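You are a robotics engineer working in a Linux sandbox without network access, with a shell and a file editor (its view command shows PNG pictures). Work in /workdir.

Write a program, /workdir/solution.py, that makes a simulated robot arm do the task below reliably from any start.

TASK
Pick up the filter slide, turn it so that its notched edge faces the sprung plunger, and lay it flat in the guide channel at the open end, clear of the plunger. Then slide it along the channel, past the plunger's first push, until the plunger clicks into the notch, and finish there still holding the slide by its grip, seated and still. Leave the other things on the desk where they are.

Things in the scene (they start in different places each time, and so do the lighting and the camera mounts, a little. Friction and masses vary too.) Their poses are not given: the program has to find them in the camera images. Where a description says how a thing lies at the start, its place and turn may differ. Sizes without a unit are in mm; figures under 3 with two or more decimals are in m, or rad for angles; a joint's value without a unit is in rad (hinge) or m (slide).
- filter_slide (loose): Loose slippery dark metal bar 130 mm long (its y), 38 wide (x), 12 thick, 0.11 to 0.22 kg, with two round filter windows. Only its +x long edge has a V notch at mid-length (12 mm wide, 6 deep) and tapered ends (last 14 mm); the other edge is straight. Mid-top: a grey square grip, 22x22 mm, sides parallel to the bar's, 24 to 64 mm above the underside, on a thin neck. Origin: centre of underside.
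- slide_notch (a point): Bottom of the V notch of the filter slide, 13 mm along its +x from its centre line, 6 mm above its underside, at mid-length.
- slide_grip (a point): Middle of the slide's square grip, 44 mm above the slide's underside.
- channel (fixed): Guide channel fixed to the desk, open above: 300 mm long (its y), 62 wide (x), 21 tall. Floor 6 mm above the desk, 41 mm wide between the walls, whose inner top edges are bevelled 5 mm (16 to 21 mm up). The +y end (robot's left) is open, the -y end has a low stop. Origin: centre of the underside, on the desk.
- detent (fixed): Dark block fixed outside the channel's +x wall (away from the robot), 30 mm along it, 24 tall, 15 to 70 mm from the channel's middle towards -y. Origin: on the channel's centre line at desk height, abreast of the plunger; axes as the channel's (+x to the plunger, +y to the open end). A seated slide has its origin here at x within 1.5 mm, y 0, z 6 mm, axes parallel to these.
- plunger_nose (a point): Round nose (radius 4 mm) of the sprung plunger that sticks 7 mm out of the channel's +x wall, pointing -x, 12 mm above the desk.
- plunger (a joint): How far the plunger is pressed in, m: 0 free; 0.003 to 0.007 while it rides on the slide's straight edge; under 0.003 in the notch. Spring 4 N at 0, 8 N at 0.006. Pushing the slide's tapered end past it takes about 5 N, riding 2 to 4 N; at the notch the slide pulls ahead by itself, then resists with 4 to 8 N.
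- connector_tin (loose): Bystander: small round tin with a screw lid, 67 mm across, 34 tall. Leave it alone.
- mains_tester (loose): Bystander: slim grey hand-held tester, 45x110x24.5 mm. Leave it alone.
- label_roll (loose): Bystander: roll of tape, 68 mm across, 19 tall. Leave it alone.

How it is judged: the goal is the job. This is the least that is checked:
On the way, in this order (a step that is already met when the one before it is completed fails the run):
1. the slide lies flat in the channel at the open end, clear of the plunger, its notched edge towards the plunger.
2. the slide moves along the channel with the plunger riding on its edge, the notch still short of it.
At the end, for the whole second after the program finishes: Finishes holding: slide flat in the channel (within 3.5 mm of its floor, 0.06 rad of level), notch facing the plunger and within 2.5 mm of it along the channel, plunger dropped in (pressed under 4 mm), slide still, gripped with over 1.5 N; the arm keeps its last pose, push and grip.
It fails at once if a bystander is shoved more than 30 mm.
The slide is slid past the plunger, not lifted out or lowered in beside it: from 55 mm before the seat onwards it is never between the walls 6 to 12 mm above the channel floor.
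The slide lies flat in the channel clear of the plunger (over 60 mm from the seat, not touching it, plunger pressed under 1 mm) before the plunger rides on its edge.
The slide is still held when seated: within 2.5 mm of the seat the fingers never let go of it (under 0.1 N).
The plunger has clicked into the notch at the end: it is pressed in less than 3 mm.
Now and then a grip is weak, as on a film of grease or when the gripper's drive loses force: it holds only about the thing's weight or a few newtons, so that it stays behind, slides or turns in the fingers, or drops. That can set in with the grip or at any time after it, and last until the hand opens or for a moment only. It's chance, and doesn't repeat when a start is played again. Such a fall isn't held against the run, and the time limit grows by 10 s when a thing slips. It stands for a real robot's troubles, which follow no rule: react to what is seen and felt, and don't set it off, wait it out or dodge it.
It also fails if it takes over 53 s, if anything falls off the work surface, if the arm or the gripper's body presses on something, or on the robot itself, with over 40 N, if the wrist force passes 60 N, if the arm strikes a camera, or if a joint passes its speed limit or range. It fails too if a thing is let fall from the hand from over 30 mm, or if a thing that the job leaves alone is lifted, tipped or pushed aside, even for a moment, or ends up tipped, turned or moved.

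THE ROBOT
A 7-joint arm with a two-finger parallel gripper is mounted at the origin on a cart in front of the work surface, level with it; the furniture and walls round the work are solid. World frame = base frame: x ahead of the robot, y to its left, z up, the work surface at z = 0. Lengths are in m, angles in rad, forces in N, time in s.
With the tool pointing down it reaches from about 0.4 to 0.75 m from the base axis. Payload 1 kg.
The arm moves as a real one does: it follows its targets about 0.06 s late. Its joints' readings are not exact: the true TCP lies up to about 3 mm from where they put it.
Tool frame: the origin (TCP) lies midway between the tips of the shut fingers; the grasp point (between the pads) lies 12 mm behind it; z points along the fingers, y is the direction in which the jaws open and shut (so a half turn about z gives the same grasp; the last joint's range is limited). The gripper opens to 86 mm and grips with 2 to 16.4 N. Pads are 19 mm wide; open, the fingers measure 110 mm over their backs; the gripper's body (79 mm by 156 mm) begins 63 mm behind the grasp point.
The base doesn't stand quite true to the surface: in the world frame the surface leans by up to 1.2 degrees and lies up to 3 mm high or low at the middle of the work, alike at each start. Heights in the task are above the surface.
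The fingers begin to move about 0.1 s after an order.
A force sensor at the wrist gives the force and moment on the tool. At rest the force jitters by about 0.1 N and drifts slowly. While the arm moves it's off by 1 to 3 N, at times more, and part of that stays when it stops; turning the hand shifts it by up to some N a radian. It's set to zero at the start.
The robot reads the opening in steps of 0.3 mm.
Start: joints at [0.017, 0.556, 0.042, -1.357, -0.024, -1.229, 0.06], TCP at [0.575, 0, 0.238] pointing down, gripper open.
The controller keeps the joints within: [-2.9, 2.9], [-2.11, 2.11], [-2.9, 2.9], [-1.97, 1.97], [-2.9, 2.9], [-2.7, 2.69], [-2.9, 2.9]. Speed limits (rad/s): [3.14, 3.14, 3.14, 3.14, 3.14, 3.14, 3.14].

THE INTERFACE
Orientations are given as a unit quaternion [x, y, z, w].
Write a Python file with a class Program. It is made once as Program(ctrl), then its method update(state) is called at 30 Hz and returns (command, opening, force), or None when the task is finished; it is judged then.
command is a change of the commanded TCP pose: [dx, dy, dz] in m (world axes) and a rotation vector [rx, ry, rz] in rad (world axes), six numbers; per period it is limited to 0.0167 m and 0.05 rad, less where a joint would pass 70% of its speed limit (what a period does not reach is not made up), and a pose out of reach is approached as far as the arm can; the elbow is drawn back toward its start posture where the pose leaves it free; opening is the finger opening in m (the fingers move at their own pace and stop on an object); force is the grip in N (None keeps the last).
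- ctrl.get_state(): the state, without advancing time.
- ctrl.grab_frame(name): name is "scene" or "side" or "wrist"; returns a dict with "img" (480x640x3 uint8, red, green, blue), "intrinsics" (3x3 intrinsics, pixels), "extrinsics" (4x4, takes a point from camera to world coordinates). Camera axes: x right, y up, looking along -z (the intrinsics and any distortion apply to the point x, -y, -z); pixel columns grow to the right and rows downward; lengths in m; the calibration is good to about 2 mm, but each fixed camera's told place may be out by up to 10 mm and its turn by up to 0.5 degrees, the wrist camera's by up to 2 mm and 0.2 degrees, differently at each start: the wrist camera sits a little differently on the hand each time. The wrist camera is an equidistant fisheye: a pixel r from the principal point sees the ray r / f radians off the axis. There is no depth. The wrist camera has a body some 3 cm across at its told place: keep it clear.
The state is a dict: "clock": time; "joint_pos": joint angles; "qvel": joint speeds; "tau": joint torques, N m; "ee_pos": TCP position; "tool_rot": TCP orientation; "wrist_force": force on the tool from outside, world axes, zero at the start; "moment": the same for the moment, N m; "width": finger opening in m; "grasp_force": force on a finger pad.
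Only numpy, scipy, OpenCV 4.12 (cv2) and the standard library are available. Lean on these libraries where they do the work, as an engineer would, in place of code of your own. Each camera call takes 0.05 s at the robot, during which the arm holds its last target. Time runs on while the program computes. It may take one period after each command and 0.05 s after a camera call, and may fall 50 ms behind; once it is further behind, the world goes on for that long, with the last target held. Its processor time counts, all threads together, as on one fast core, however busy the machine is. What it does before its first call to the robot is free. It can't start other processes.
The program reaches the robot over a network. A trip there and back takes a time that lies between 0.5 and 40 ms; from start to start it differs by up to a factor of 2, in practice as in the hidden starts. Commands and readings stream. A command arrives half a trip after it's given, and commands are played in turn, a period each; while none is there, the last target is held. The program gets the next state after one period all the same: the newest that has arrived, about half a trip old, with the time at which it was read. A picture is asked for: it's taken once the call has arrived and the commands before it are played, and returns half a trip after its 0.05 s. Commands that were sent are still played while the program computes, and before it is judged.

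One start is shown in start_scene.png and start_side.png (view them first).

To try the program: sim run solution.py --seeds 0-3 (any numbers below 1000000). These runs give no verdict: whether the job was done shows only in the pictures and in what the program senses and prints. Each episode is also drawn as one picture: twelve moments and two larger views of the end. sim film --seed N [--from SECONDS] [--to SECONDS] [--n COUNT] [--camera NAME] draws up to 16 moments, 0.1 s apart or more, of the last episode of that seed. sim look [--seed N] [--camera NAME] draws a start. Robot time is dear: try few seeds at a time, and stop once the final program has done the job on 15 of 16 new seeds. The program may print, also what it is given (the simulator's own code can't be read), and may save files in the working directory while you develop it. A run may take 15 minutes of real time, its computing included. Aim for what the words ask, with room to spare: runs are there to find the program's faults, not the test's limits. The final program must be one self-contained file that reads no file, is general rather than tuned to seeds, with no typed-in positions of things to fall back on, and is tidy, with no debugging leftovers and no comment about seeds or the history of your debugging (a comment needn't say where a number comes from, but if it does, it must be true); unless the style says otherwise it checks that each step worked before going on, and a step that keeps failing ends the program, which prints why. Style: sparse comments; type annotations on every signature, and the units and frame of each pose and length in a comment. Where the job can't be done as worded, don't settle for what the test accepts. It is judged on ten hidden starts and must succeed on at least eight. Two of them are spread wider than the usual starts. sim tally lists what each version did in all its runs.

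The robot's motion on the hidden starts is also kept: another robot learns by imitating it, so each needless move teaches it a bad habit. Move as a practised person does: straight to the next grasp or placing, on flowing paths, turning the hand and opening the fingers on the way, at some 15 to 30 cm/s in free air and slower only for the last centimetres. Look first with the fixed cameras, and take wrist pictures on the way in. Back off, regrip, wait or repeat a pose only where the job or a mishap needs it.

View /workdir/start_scene.png

View /workdir/start_side.png

```bash
cd /workdir; ls -la; sim --help; sim run --help; sim look --help; sim film --help; nproc; python3 -V
```

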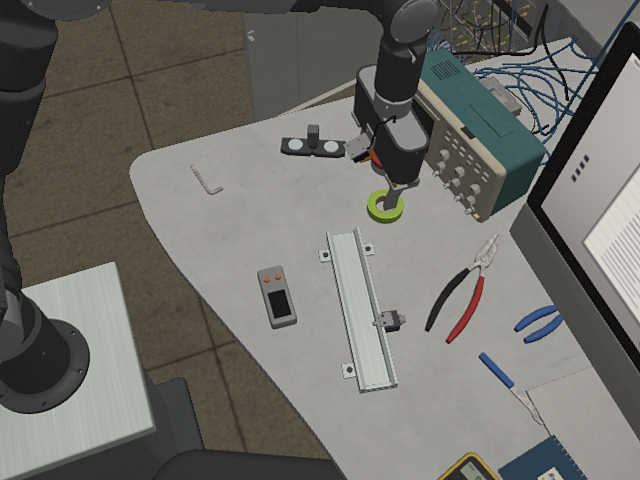

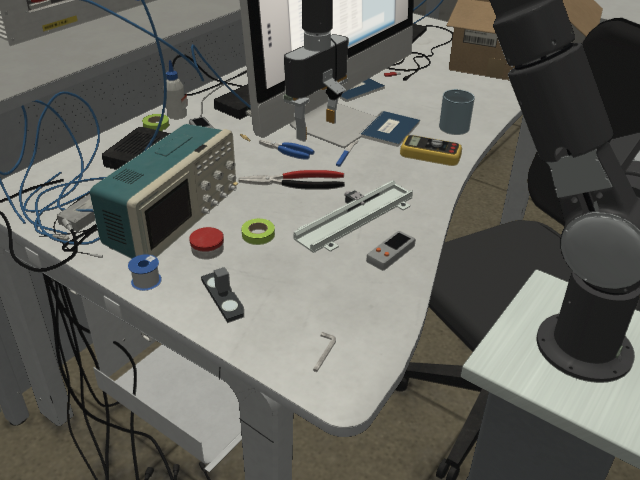

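```text
total 844
drwxr-xr-x  3 agent agent   4096 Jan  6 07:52 .
drwxr-xr-x 23 root  root    4096 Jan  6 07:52 ..
drwxr-xr-x  2 agent agent   4096 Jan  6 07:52 pics
-rw-r--r--  1 agent agent 463875 Jan  1  1970 start_scene.png
-rw-r--r--  1 agent agent 382274 Jan  1  1970 start_side.png
usage: sim [-h] {run,look,film,tally} ...

positional arguments:
  {run,look,film,tally}

options:
  -h, --help            show this help message and exit
usage: sim run [-h] [--seeds SEEDS] [--film] program

positional arguments:
  program

options:
  -h, --help     show this help message and exit
  --seeds SEEDS
  --film
usage: sim look [-h] [--seed SEED] [--camera CAMERA]

options:
  -h, --help       show this help message and exit
  --seed SEED
  --camera CAMERA
usage: sim film [-h] [--seed SEED] [--from START] [--to STOP] [--n N]
                [--camera CAMERA]

options:
  -h, --help       show this help message and exit
  --seed SEED
  --from START
  --to STOP
  --n N
  --camera CAMERA
4
Python 3.13.15
```

```bash
cd /workdir; for s in 0 1 2 3 4 5; do for c in scene side; do sim look --seed $s --camera $c; done; done; sim look --seed 0 --camera wrist; ls pics; sim tally
```

```text
picture: /workdir/pics/look_1.png
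picture: /workdir/pics/look_2.png
picture: /workdir/pics/look_3.png
picture: /workdir/pics/look_4.png
picture: /workdir/pics/look_5.png
picture: /workdir/pics/look_6.png
picture: /workdir/pics/look_7.png
picture: /workdir/pics/look_8.png
picture: /workdir/pics/look_9.png
picture: /workdir/pics/look_10.png
picture: /workdir/pics/look_11.png
picture: /workdir/pics/look_12.png
picture: /workdir/pics/look_13.png
look_1.png
look_10.png
look_11.png
look_12.png
look_13.png
look_2.png
look_3.png
look_4.png
look_5.png
look_6.png
look_7.png
look_8.png
look_9.png
no runs yet
```

```bash
cd /workdir; python3 -c "
import cv2,numpy as np
I=[cv2.imread(f'pics/look_{i}.png') for i in range(1,14)]
print(I[0].shape)
cv2.imwrite('m1.png',np.vstack([np.hstack(I[0:6:2]),np.hstack(I[6:12:2])]))
cv2.imwrite('m2.png',np.vstack([np.hstack(I[1:6:2]),np.hstack(I[7:12:2])]))
"
```

View /workdir/m1.png

View /workdir/m2.png

View /workdir/pics/look_13.png

```text
(480, 640, 3)
```

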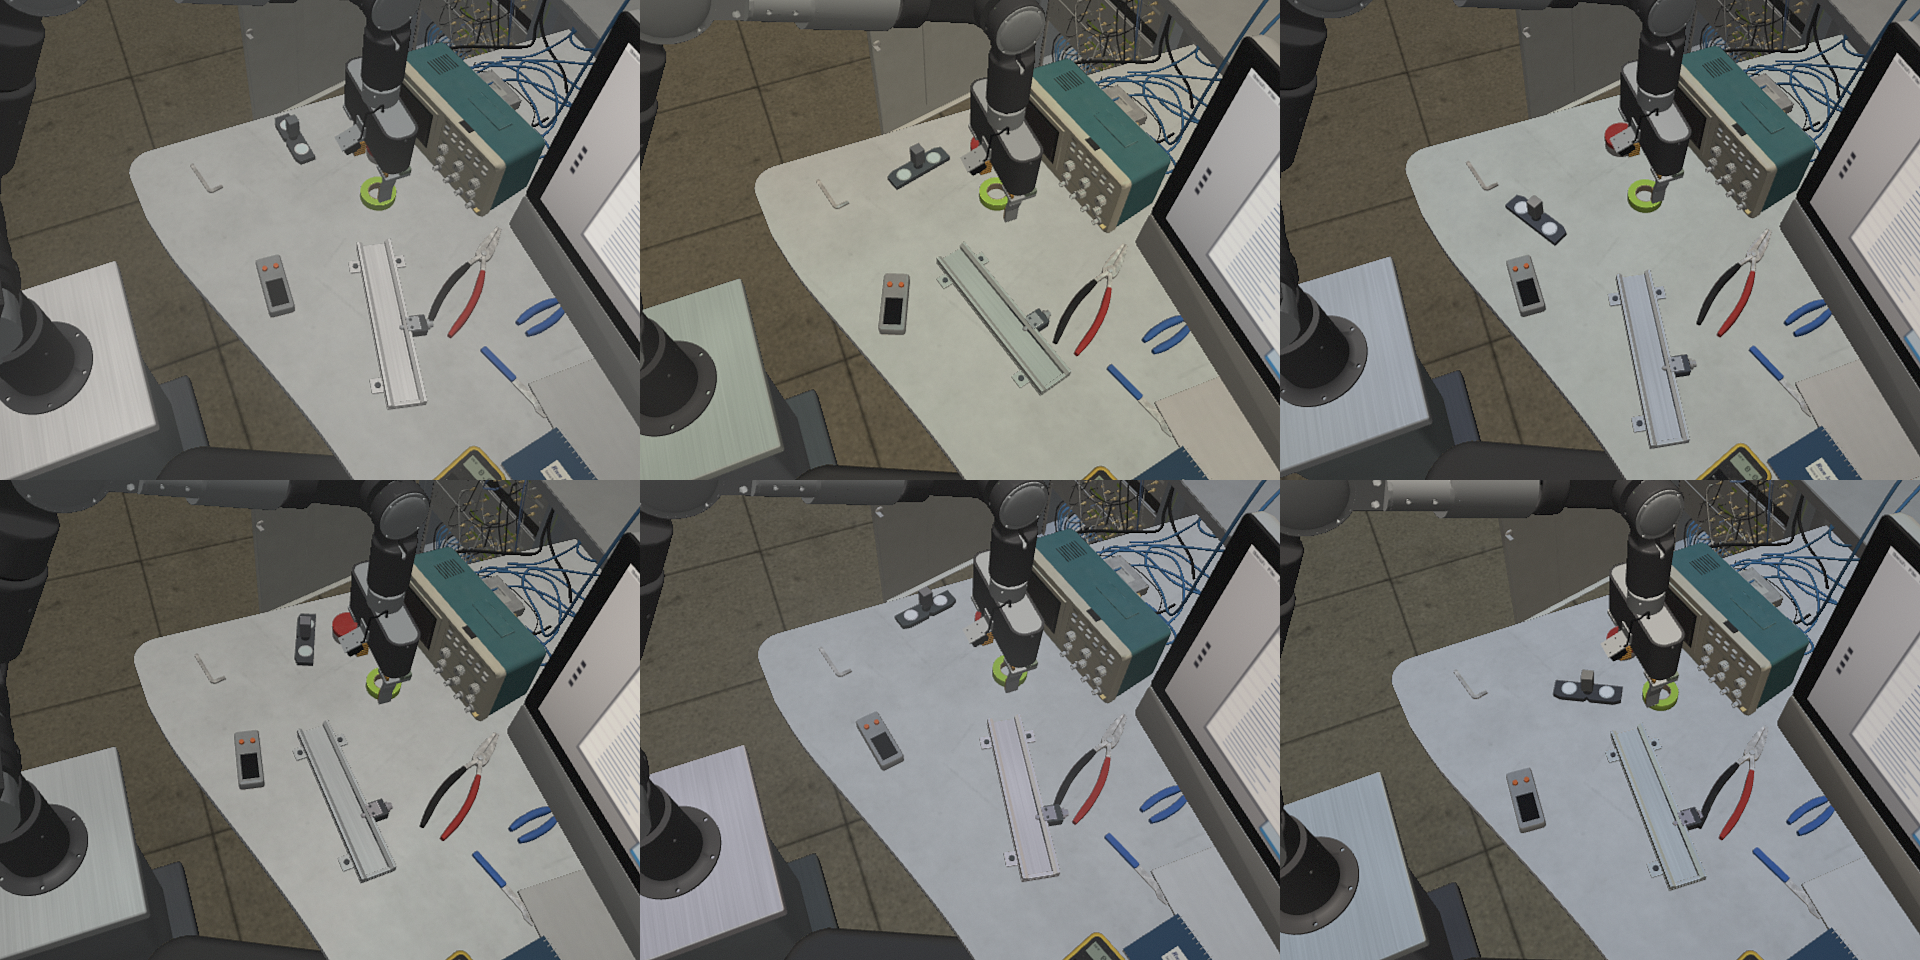

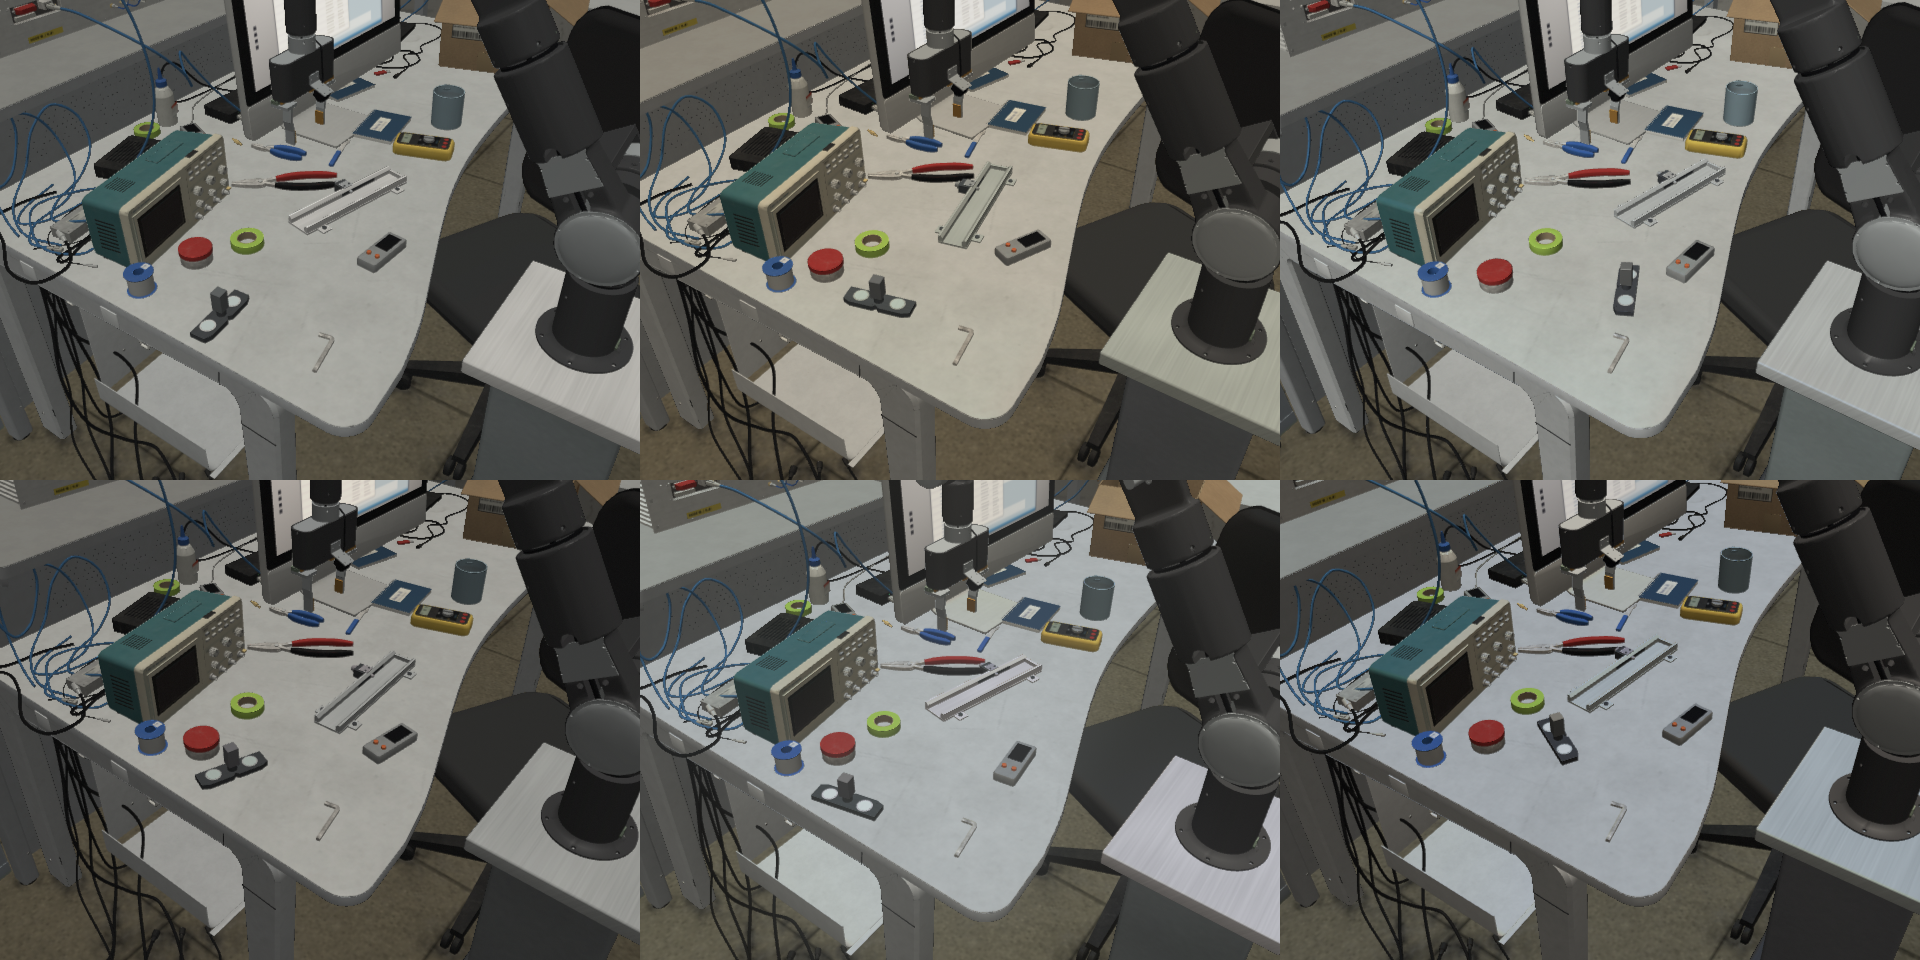

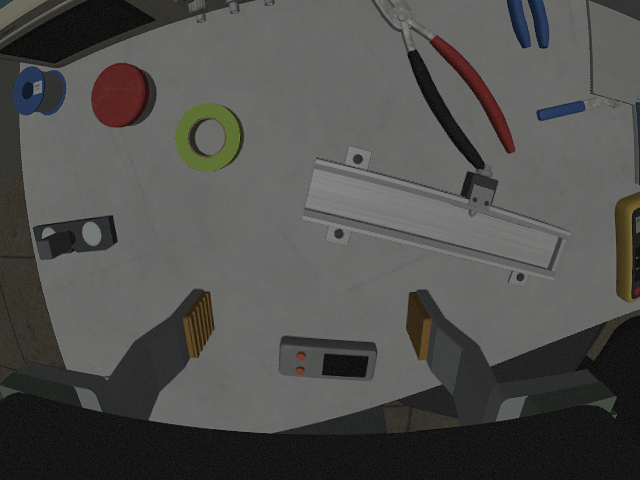

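```bash
cd /workdir; mkdir -p data; cat > grab.py <<'E'
import pickle, time, os, numpy as np
class Program:
    def __init__(s, ctrl):
        d={n:ctrl.grab_frame(n) for n in ("scene","side","wrist")}
        d["state"]=ctrl.get_state()
        k=len([f for f in os.listdir('/workdir/data') if f.startswith('s')])
        pickle.dump(d,open(f'/workdir/data/s{k}_{time.time_ns()%100000}.pkl','wb'))
        np.set_printoptions(precision=4,suppress=True)
        if k==0:
            for n in ("scene","side","wrist"): print(n,{a:b for a,b in d[n].items() if a!='img'})
            print(d["state"])
    def update(s,st): return None
E
time sim run grab.py --seeds 0-0; ls data; sim tally
```

```text
seed 0: ran (1.52 s)
  peaks (forces smoothed over 0.04 s; joint_speed as a share of its limit): {'wrist_N': 0.9, 'joint_speed': 0.01}
  printed:
    scene {'intrinsics': array([[634.7948,   0.    , 313.7583],
           [  0.    , 634.7948, 231.7795],
           [  0.    ,   0.    ,   1.    ]]), 'extrinsics': array([[ 0.9312,  0.3179, -0.1782,  0.2923],
           [-0.3632,  0.7685, -0.5268, -0.5362],
           [-0.0306,  0.5553,  0.8311,  0.9881],
           [ 0.    ,  0.    ,  0.    ,  1.    ]])}
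    side {'intrinsics': array([[683.339 ,   0.    , 324.3801],
           [  0.    , 683.339 , 225.3532],
           [  0.    ,   0.    ,   1.    ]]), 'extrinsics': array([[-0.8221,  0.3328, -0.4619, -0.1152],
           [-0.5692, -0.4976,  0.6545,  0.9213],
           [-0.012 ,  0.801 ,  0.5985,  0.85  ],
           [ 0.    ,  0.    ,  0.    ,  1.    ]])}
    wrist {'intrinsics': array([[371.6483,   0.    , 328.0182],
           [  0.    , 371.6483, 240.9812],
           [  0.    ,   0.    ,   1.    ]]), 'extrinsics': array([[ 0.0016,  0.9623,  0.2718,  0.6446],
           [-1.    ,  0.0021, -0.0014, -0.0064],
           [-0.0019, -0.2718,  0.9623,  0.3777],
           [ 0.    ,  0.    ,  0.    ,  1.    ]])}
    {'clock': 0.2083, 'joint_pos': array([ 0.0169,  0.5662,  0.0438, -1.3576, -0.0214, -1.2294,  0.0603]), 'qvel': array([-0.0004, -0.0065, -0.0046,  0.0005,  0.0006, -0.0064, -0.0021]), 'tau': array([ -0.4329, -29.7255,  -1.8426,  12.4454,  -0.6623,  -0.0295,
             0.0618]), 'ee_pos': array([0.5742, 0.0016, 0.2321]), 'tool_rot': array([ 1.    ,  0.0005, -0.0057, -0.0014]), 'wrist_force': array([-0.5811,  0.1043,  0.3234]), 'moment': array([-0.0163,  0.0237,  0.0029]), 'grasp_force': 0.0, 'width': 0.085514}
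1 run
s0_18231.pkl
version 1, grab.py: 1 runs, on seeds 0; peak wrist force 1 N, highest fall 0 mm, largest shift of a thing to be left alone 0 mm
The program as it stands hasn't run.

real	0m6.240s
user	0m0.043s
sys	0m0.009s
```

```bash
cd /workdir; sim run grab.py --seeds 1-7 | grep seed; ls -lt data; python3 -c "
import pickle,glob,numpy as np,cv2
np.set_printoptions(precision=4,suppress=True)
from scipy.spatial.transform import Rotation as R
W=[]
for f in sorted(glob.glob('data/s*.pkl')):
    d=pickle.load(open(f,'rb')); s=d['state']
    T=np.eye(4);T[:3,:3]=R.from_quat(s['tool_rot']).as_matrix();T[:3,3]=s['ee_pos']
    X=np.linalg.inv(T)@d['wrist']['extrinsics']
    print(f,s['clock'],s['ee_pos'],s['tool_rot'],X[:3,3],R.from_matrix(X[:3,:3]).as_rotvec(),d['wrist']['intrinsics'][[0,0,1],[0,2,2]],d['scene']['intrinsics'][[0,0,1],[0,2,2]],d['scene']['extrinsics'][:3,3])
    W.append(d['wrist']['img'][:,:,::-1])
cv2.imwrite('m1.png',np.vstack([np.hstack(W[0:3]),np.hstack(W[3:6])]))
"
```

View /workdir/m1.png

```text
seed 1: ran (1.49 s)
seed 2: ran (1.5 s)
seed 3: ran (1.5 s)
seed 4: ran (1.51 s)
seed 5: ran (1.5 s)
seed 6: ran (1.52 s)
seed 7: ran (1.49 s)
total 21632
-rw-r--r-- 1 agent agent 2766592 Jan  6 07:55 s7_43368.pkl
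-rw-r--r-- 1 agent agent 2766592 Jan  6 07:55 s6_73035.pkl
-rw-r--r-- 1 agent agent 2766592 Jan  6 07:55 s5_1562.pkl
-rw-r--r-- 1 agent agent 2766592 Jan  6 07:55 s4_37018.pkl
-rw-r--r-- 1 agent agent 2766592 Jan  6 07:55 s3_3262.pkl
-rw-r--r-- 1 agent agent 2766592 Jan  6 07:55 s2_8219.pkl
-rw-r--r-- 1 agent agent 2766592 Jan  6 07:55 s1_3061.pkl
-rw-r--r-- 1 agent agent 2766592 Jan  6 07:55 s0_18231.pkl
data/s0_18231.pkl 0.2083 [0.5742 0.0016 0.2321] [ 1.      0.0005 -0.0057 -0.0014] [ 0.0687  0.0077 -0.1464] [2.0807 2.0796 0.2751] [371.6483 328.0182 240.9812] [634.7948 313.7583 231.7795] [ 0.2923 -0.5362  0.9881]
data/s1_3061.pkl 0.1917 [0.5743 0.0017 0.232 ] [ 1.      0.0005 -0.0056 -0.0014] [ 0.0686  0.0078 -0.1466] [2.0805 2.0796 0.2749] [371.6483 328.0182 240.9812] [634.7948 313.7583 231.7795] [ 0.2864 -0.5333  0.9928]
data/s2_8219.pkl 0.1917 [0.5743 0.0017 0.2321] [ 1.      0.0005 -0.0056 -0.0014] [ 0.0686  0.0078 -0.1465] [2.0804 2.0796 0.275 ] [371.6483 328.0182 240.9812] [634.7948 313.7583 231.7795] [ 0.2973 -0.5207  0.9974]
data/s3_3262.pkl 0.1833 [0.5744 0.0017 0.232 ] [ 1.      0.0005 -0.0056 -0.0014] [ 0.0685  0.0078 -0.1467] [2.0803 2.0797 0.2749] [371.6483 328.0182 240.9812] [634.7948 313.7583 231.7795] [ 0.3102 -0.5166  0.987 ]
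data/s4_37018.pkl 0.2 [0.5743 0.0017 0.232 ] [ 1.      0.0005 -0.0057 -0.0014] [ 0.0686  0.0077 -0.1465] [2.0806 2.0796 0.275 ] [371.6483 328.0182 240.9812] [634.7948 313.7583 231.7795] [ 0.3029 -0.5106  1.0121]
data/s5_1562.pkl 0.1917 [0.5743 0.0017 0.232 ] [ 1.      0.0005 -0.0057 -0.0014] [ 0.0686  0.0078 -0.1466] [2.0805 2.0797 0.2749] [371.6483 328.0182 240.9812] [634.7948 313.7583 231.7795] [ 0.2993 -0.5056  0.9892]
data/s6_73035.pkl 0.2167 [0.5742 0.0016 0.2321] [ 1.      0.0005 -0.0057 -0.0013] [ 0.0687  0.0076 -0.1462] [2.0808 2.0793 0.2756] [371.6483 328.0182 240.9812] [634.7948 313.7583 231.7795] [ 0.311  -0.5045  1.0138]
data/s7_43368.pkl 0.1833 [0.5744 0.0017 0.2321] [ 1.      0.0005 -0.0055 -0.0014] [ 0.0685  0.0078 -0.1466] [2.0804 2.0796 0.275 ] [371.6483 328.0182 240.9812] [634.7948 313.7583 231.7795] [ 0.2781 -0.5262  0.9841]
```

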